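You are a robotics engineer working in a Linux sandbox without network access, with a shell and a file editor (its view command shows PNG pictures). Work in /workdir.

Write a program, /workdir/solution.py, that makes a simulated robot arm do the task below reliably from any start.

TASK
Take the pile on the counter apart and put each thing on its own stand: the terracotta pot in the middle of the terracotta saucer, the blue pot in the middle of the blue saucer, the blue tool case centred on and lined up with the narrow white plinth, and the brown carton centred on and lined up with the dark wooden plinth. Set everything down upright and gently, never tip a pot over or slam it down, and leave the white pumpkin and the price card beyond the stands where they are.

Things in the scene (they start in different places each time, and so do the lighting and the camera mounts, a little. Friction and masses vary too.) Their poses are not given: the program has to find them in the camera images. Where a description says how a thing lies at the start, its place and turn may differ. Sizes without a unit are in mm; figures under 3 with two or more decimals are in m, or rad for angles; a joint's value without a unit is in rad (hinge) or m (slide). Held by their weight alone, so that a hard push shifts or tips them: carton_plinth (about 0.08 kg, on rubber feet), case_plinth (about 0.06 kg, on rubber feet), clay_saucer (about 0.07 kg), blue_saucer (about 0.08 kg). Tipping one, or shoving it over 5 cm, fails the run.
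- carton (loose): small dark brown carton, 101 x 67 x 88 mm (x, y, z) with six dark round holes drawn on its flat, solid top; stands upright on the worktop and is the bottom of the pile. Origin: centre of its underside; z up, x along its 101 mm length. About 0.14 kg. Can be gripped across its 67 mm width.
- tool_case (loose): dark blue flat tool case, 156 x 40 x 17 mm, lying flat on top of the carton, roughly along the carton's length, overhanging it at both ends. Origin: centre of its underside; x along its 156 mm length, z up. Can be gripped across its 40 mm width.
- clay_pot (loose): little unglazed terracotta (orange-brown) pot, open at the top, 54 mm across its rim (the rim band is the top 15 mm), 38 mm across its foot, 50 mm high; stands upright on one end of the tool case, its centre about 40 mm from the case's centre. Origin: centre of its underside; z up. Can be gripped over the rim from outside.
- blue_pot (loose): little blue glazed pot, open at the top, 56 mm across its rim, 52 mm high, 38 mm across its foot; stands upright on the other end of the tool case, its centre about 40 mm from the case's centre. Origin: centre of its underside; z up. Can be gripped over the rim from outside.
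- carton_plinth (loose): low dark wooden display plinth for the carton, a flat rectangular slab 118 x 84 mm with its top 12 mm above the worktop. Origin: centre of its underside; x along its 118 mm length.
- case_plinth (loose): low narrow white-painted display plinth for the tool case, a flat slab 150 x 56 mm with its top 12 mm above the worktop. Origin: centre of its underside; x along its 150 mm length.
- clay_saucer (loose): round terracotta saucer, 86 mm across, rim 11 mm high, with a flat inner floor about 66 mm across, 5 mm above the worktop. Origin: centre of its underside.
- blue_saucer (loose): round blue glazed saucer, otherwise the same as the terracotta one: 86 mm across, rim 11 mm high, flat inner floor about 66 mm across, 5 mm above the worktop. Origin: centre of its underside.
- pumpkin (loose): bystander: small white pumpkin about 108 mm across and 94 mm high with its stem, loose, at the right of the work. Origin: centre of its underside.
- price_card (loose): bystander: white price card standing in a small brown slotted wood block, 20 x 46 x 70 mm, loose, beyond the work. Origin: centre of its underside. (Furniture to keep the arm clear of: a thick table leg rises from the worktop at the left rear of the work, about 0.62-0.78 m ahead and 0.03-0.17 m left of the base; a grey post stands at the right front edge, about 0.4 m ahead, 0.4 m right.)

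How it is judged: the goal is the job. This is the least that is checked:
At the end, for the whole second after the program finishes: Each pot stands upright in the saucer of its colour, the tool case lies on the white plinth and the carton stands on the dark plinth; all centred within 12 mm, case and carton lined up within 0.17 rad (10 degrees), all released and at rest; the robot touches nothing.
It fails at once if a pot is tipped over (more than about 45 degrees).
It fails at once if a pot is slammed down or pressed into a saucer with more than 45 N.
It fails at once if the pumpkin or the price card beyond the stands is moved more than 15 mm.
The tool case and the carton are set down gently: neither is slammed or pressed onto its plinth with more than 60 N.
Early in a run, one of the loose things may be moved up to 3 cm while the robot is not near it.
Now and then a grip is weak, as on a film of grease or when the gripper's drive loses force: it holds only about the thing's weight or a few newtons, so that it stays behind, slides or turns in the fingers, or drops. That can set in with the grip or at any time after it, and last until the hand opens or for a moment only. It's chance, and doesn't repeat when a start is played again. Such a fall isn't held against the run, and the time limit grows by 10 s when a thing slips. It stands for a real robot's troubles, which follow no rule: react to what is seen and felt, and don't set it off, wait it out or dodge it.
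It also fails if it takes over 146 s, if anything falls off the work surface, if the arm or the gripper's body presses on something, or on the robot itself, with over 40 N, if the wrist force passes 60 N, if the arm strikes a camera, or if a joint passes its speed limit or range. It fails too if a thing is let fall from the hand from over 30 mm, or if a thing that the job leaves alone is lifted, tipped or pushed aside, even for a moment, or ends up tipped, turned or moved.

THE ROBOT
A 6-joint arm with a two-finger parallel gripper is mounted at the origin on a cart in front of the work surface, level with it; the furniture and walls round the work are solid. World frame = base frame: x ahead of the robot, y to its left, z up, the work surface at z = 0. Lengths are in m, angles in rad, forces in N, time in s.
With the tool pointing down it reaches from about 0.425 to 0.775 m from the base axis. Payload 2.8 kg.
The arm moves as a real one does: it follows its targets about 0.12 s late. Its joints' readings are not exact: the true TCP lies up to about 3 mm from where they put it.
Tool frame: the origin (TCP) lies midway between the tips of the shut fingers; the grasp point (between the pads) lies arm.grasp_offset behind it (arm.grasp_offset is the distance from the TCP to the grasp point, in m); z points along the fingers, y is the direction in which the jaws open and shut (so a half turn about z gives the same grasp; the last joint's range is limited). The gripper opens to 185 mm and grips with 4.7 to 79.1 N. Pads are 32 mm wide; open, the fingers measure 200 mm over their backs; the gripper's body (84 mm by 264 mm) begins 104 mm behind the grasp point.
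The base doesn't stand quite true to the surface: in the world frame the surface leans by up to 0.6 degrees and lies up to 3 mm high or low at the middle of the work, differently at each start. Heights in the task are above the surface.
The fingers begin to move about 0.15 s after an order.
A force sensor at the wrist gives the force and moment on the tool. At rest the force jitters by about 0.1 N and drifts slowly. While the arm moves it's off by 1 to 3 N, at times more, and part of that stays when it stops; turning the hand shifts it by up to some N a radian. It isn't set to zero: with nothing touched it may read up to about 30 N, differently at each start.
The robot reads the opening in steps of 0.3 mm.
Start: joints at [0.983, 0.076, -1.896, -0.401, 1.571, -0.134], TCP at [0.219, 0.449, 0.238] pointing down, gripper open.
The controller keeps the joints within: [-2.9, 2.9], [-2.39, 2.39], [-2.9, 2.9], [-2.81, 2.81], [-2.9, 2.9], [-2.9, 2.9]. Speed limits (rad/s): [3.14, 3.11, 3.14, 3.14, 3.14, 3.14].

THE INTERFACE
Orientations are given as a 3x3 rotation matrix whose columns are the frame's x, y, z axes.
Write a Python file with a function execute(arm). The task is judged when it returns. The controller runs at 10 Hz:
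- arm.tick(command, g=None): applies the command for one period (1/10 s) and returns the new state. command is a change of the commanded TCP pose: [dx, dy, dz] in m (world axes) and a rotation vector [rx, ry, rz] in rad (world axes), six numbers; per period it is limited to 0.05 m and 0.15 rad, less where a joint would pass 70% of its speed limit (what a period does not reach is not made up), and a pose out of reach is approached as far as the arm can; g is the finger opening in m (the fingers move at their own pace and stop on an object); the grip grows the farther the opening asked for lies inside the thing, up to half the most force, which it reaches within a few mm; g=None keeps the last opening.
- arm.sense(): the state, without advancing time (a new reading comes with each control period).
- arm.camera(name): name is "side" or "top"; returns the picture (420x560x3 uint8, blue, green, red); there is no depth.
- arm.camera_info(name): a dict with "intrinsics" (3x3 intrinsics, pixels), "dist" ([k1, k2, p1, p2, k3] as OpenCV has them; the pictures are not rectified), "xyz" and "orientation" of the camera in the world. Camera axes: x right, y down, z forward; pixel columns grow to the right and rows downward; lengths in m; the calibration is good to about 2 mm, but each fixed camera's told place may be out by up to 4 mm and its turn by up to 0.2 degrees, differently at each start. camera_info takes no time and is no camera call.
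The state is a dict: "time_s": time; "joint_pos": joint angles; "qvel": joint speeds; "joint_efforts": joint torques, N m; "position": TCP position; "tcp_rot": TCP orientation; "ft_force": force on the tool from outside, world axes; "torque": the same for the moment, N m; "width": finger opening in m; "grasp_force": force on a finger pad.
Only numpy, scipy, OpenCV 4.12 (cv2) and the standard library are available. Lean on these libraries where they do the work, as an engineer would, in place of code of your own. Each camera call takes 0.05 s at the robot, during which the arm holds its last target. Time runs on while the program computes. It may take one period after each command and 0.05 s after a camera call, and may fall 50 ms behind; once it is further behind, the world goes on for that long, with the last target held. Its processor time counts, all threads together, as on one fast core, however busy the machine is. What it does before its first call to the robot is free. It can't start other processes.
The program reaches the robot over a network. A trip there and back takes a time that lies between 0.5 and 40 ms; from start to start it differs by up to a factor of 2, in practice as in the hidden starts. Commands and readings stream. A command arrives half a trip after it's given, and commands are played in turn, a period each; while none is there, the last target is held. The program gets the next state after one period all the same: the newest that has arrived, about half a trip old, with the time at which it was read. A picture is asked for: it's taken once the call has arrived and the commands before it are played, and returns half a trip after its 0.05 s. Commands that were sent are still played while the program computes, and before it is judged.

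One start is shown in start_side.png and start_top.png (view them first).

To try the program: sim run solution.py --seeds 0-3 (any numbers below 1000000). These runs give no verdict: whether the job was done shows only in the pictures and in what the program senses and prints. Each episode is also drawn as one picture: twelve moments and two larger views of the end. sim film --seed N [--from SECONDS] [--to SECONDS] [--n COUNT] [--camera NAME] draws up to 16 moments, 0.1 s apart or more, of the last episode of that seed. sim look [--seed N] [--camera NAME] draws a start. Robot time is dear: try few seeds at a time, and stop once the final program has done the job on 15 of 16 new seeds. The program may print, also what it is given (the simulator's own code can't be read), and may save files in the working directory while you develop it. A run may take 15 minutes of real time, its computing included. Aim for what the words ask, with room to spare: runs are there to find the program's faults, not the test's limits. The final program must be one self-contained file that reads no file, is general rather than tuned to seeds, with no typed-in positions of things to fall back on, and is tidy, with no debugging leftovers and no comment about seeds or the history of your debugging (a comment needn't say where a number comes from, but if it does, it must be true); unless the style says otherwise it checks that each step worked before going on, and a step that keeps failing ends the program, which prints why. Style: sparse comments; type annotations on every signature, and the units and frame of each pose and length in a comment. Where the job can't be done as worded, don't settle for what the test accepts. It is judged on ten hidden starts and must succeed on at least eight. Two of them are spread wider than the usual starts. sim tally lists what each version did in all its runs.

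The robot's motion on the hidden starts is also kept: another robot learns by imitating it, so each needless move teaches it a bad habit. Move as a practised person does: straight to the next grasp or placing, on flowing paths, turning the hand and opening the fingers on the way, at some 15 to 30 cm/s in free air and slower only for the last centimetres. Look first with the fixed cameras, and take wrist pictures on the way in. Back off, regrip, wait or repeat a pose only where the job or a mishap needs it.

View /workdir/start_side.png

View /workdir/start_top.png

```bash
cd /workdir; ls -la; sim --help; sim run --help; sim look --help; sim film --help; nproc; python3 -c "import cv2,scipy,sys;print(cv2.__version__,scipy.__version__,sys.version)"
```

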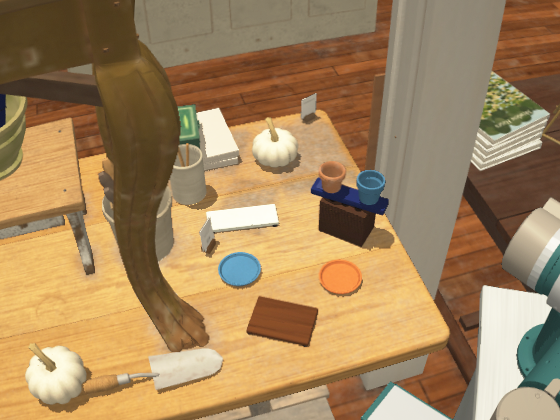

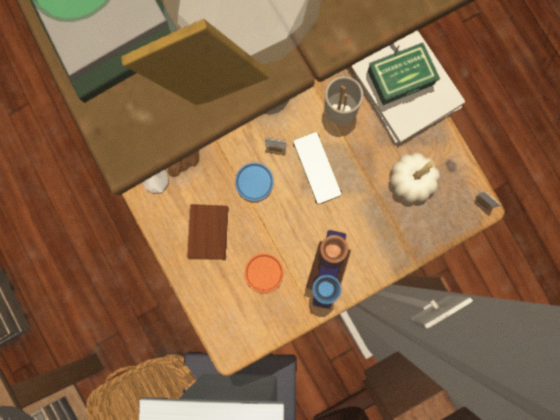

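```text
total 696
drwxr-xr-x  3 agent agent   4096 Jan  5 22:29 .
drwxr-xr-x 23 root  root    4096 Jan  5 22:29 ..
drwxr-xr-x  2 agent agent   4096 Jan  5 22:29 pics
-rw-r--r--  1 agent agent 326633 Jan  1  1970 start_side.png
-rw-r--r--  1 agent agent 372100 Jan  1  1970 start_top.png
usage: sim [-h] {run,look,film,tally} ...

positional arguments:
  {run,look,film,tally}

options:
  -h, --help            show this help message and exit
usage: sim run [-h] [--seeds SEEDS] [--film] program

positional arguments:
  program

options:
  -h, --help     show this help message and exit
  --seeds SEEDS
  --film
usage: sim look [-h] [--seed SEED] [--camera CAMERA]

options:
  -h, --help       show this help message and exit
  --seed SEED
  --camera CAMERA
usage: sim film [-h] [--seed SEED] [--from START] [--to STOP] [--n N]
                [--camera CAMERA]

options:
  -h, --help       show this help message and exit
  --seed SEED
  --from START
  --to STOP
  --n N
  --camera CAMERA
4
4.12.0 1.16.1 3.13.15 (main, Aug  5 2026, 12:25:43) [GCC 15.3.0]
```

```bash
cd /workdir; mkdir -p data; cat > grab.py <<'E'
import numpy as np, pickle, time, os
def execute(arm):
    d={n:(arm.camera(n),arm.camera_info(n)) for n in("top","side")}
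    d['top2']=arm.camera('top'); d['side2']=arm.camera('side')
    d['s']=arm.sense()
    print(arm.grasp_offset, [a for a in dir(arm) if a[0]!='_'])
    print(d['s'], d['top'][1], d['side'][1])
    f='/workdir/data/g%d.pkl'%time.time_ns(); print(f)
    pickle.dump(d,open(f,'wb'))
E
time sim run grab.py --seeds 0-1; ls data pics
```

```text
seed 0: ran (1.6 s)
  peaks (forces smoothed over 0.04 s; joint_speed as a share of its limit): {'wrist_N': 0.02, 'joint_speed': 0.0}
  printed:
    0.0115 ['MotionError', 'camera', 'camera_info', 'grasp_offset', 'sense', 'tick']
    {'time_s': 0.2917, 'joint_pos': array([ 0.98300234,  0.0767562 , -1.89646051, -0.40047331,  1.57080187,
           -0.13400171]), 'qvel': array([-1.47573417e-03, -4.21318309e-04, -1.08259697e-03, -3.54770018e-03,
           -9.29058910e-05, -6.11078260e-05]), 'joint_efforts': array([-3.75117597e-02, -2.07798556e+01,  1.80651458e+01, -5.40255777e+00,
            4.76006071e-03,  8.16687067e-03]), 'position': array([0.21889761, 0.44899684, 0.23770365]), 'tcp_rot': array([[ 4.38376101e-01,  8.98790976e-01, -1.08431622e-03],
           [ 8.98789560e-01, -4.38377362e-01, -1.61720523e-03],
           [-1.92886915e-03, -2.65627978e-04, -9.99998104e-01]]), 'ft_force': array([ 3.09117197,  5.43367675, -9.49351368]), 'torque': array([ 0.13631698, -0.16713868, -0.0558746 ]), 'grasp_force': 0.0, 'width': 0.18468} {'intrinsics': array([[644.56436267,   0.        , 286.40951385],
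           [  0.        , 644.56436267, 210.40388055],
           [  0.        ,   0.        ,   1.        ]]), 'dist': array([-0.20831449,  0.        ,  0.        ,  0.        ,  0.        ]), 'xyz': array([ 0.43805093, -0.17170901,  1.39800424]), 'orientation': array([[ 0.00408064, -0.99388579,  0.11033762],
           [-0.99998543, -0.00366589,  0.00396156],
           [-0.00353285, -0.11035218, -0.99388627]])} {'intrinsics': array([[667.9904797 ,   0.        , 274.20731746],
           [  0.        , 667.9904797 , 210.49219937],
           [  0.        ,   0.        ,   1.        ]]), 'dist': array([-0.2761257,  0.       ,  0.       ,  0.       ,  0.       ]), 'xyz': array([0.35235629, 0.69936895, 1.04966904]), 'orientation': array([[-0.97568244, -0.15023793,  0.15960056],
           [-0.21890504,  0.70493808, -0.67464279],
           [-0.01115158, -0.69317449, -0.72068354]])}
    /workdir/data/g1799188215051163858.pkl
seed 1: ran (1.6 s)
  peaks (forces smoothed over 0.04 s; joint_speed as a share of its limit): {'wrist_N': 0.02, 'joint_speed': 0.0}
  printed:
    0.0115 ['MotionError', 'camera', 'camera_info', 'grasp_offset', 'sense', 'tick']
    {'time_s': 0.2917, 'joint_pos': array([ 0.98300585,  0.07674742, -1.89646268, -0.40047782,  1.57080604,
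           -0.1340001 ]), 'qvel': array([ 8.70358061e-04, -1.17034620e-03,  7.81510922e-05,  5.06649615e-04,
           -4.50652561e-04,  3.45723419e-04]), 'joint_efforts': array([-1.54454351e-01, -2.97719827e+01,  1.81342922e+01, -5.40427046e+00,
           -2.11349821e-02,  1.69354178e-02]), 'position': array([0.21889542, 0.44899879, 0.23770793]), 'tcp_rot': array([[ 4.38374405e-01,  8.98791807e-01, -1.08161581e-03],
           [ 8.98790412e-01, -4.38375657e-01, -1.60566235e-03],
           [-1.91731021e-03, -2.68264644e-04, -9.99998126e-01]]), 'ft_force': array([ 0.78859981, -5.51319172, -2.43861034]), 'torque': array([-0.05383407,  0.02787622, -0.06908888]), 'grasp_force': 0.0, 'width': 0.18468} {'intrinsics': array([[644.56436267,   0.        , 286.40951385],
           [  0.        , 644.56436267, 210.40388055],
           [  0.        ,   0.        ,   1.        ]]), 'dist': array([-0.20831449,  0.        ,  0.        ,  0.        ,  0.        ]), 'xyz': array([ 0.45159144, -0.17461077,  1.39325449]), 'orientation': array([[-0.01926903, -0.99680046,  0.0775728 ],
           [-0.99978993,  0.01866835, -0.00846116],
           [ 0.00698593, -0.07771955, -0.99695079]])} {'intrinsics': array([[667.9904797 ,   0.        , 274.20731746],
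           [  0.        , 667.9904797 , 210.49219937],
           [  0.        ,   0.        ,   1.        ]]), 'dist': array([-0.2761257,  0.       ,  0.       ,  0.       ,  0.       ]), 'xyz': array([0.37852873, 0.71098134, 1.06602438]), 'orientation': array([[-0.97971348, -0.14739709,  0.13577777],
           [-0.20038744,  0.7119845 , -0.67299551],
           [ 0.00252591, -0.68655093, -0.72707733]])}
    /workdir/data/g1799188215040842090.pkl
2 run
data:
g1799188215040842090.pkl
g1799188215051163858.pkl

pics:

real	0m11.179s
user	0m0.026s
sys	0m0.008s
```

```bash
cd /workdir; rm data/*; cat > grab.py <<'E'
import numpy as np, pickle, time, os
def execute(arm):
    d={n:(arm.camera(n),arm.camera_info(n)) for n in("top","side")}
    d['s']=arm.sense()
    f='/workdir/data/g%d.pkl'%time.time_ns(); print(f)
    pickle.dump(d,open(f,'wb'))
E
sim run grab.py --seeds 0-23 > g.log; python3 - <<'E'
import re,os,pickle,cv2,numpy as np
t=open('g.log').read()
for s,f in re.findall(r'seed (\d+):.*?(/workdir/data/g\d+.pkl)',t,re.S): os.rename(f,f'data/s{s}.pkl')
for n in('top','side'):
  for k in (0,1):
    im=[pickle.load(open(f'data/s{s}.pkl','rb'))[n][0] for s in range(12*k,12*k+12)]
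    im=[i[60:400,120:520] if n=='top' else i[80:420,100:500] for i in im]
    cv2.imwrite(f'm_{n}{k}.png',np.vstack([np.hstack(im[i:i+4]) for i in(0,4,8)]))
E
sim look --seed 0; ls pics
```

View /workdir/m_top0.png

View /workdir/m_side0.png

```text
picture: /workdir/pics/look_1.png
look_1.png
```

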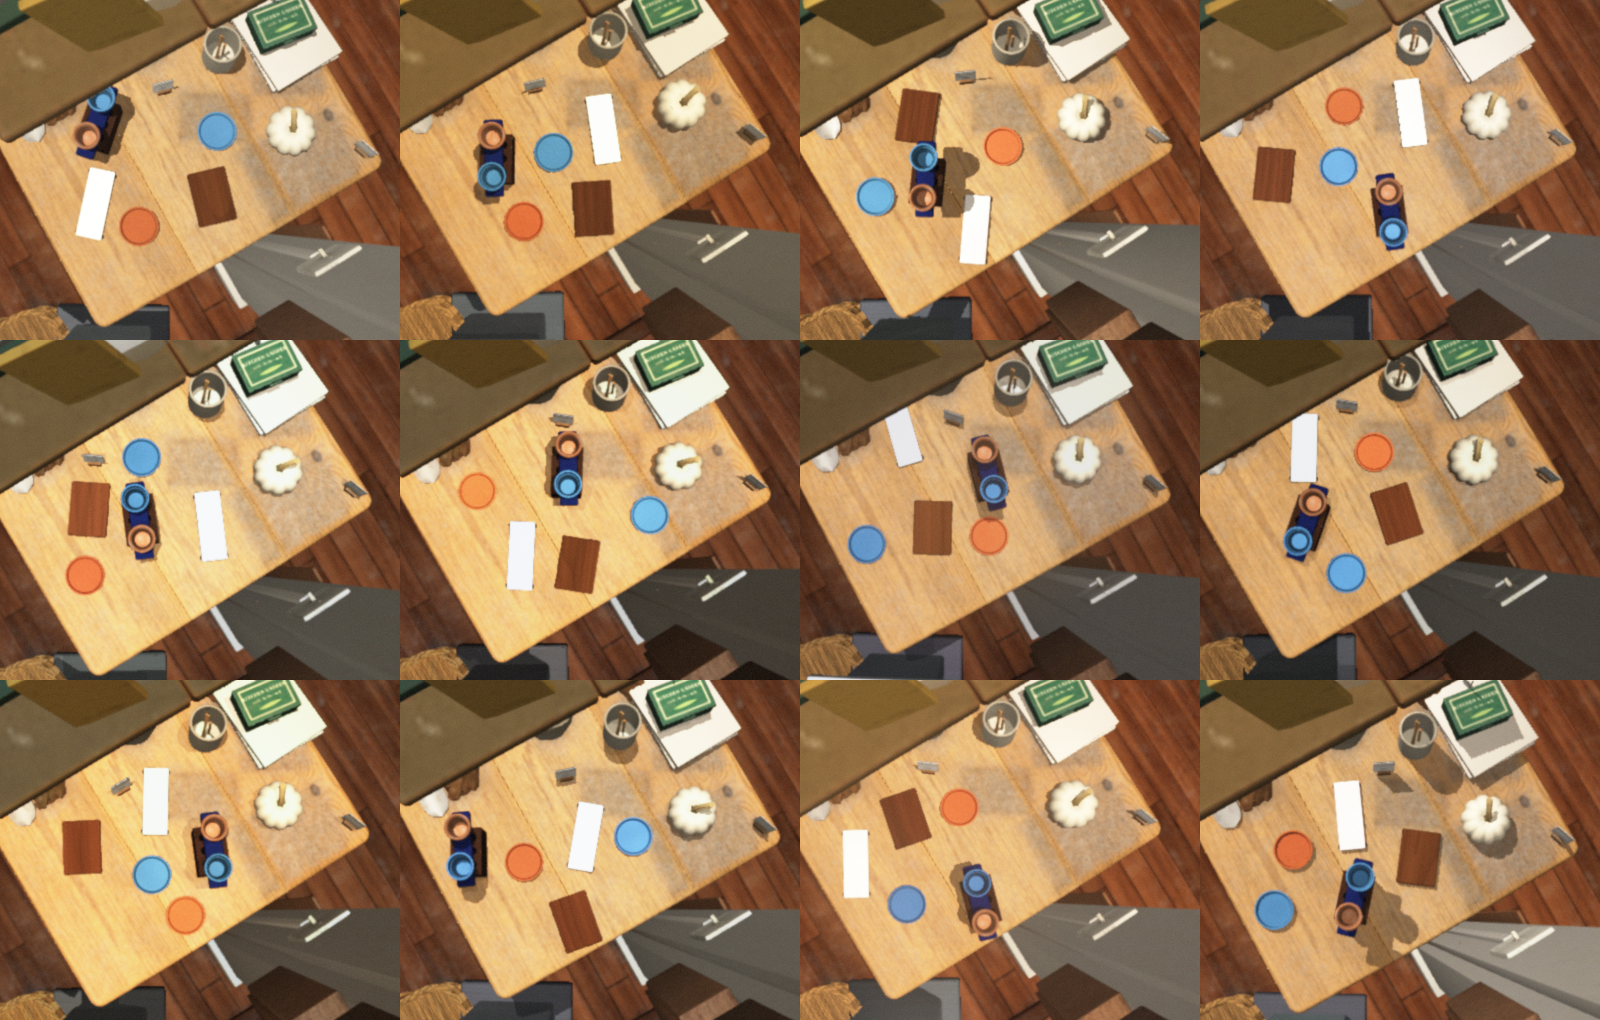

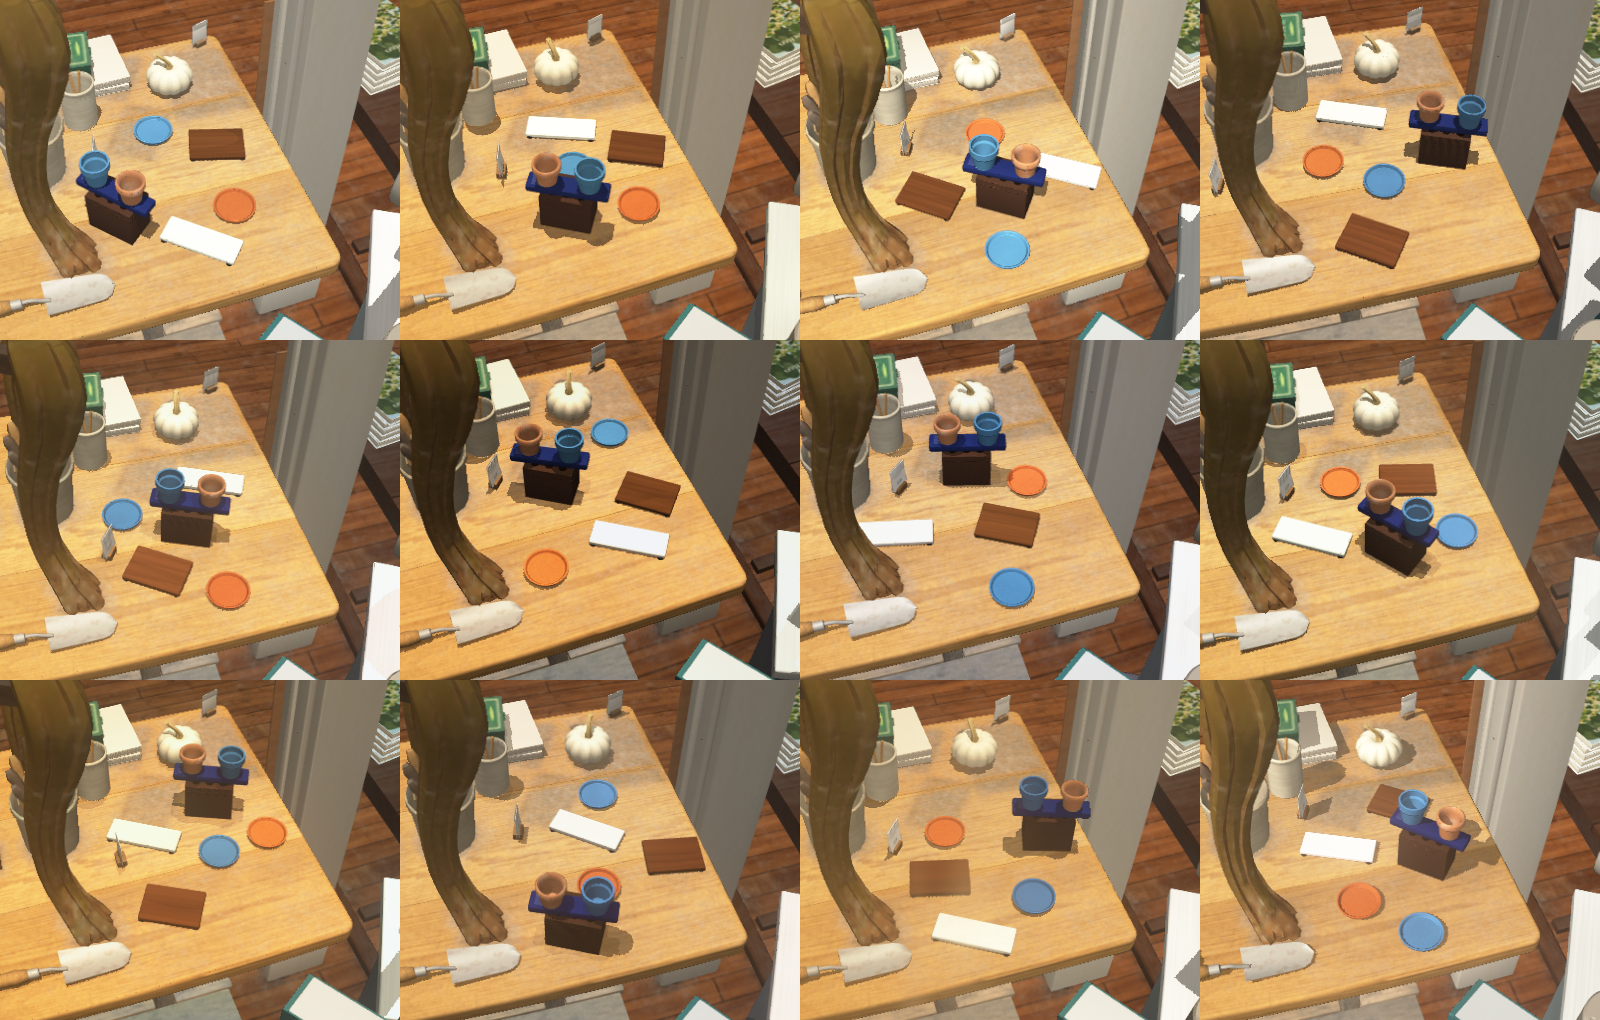

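View /workdir/pics/look_1.png

View /workdir/m_top1.png

View /workdir/m_side1.png

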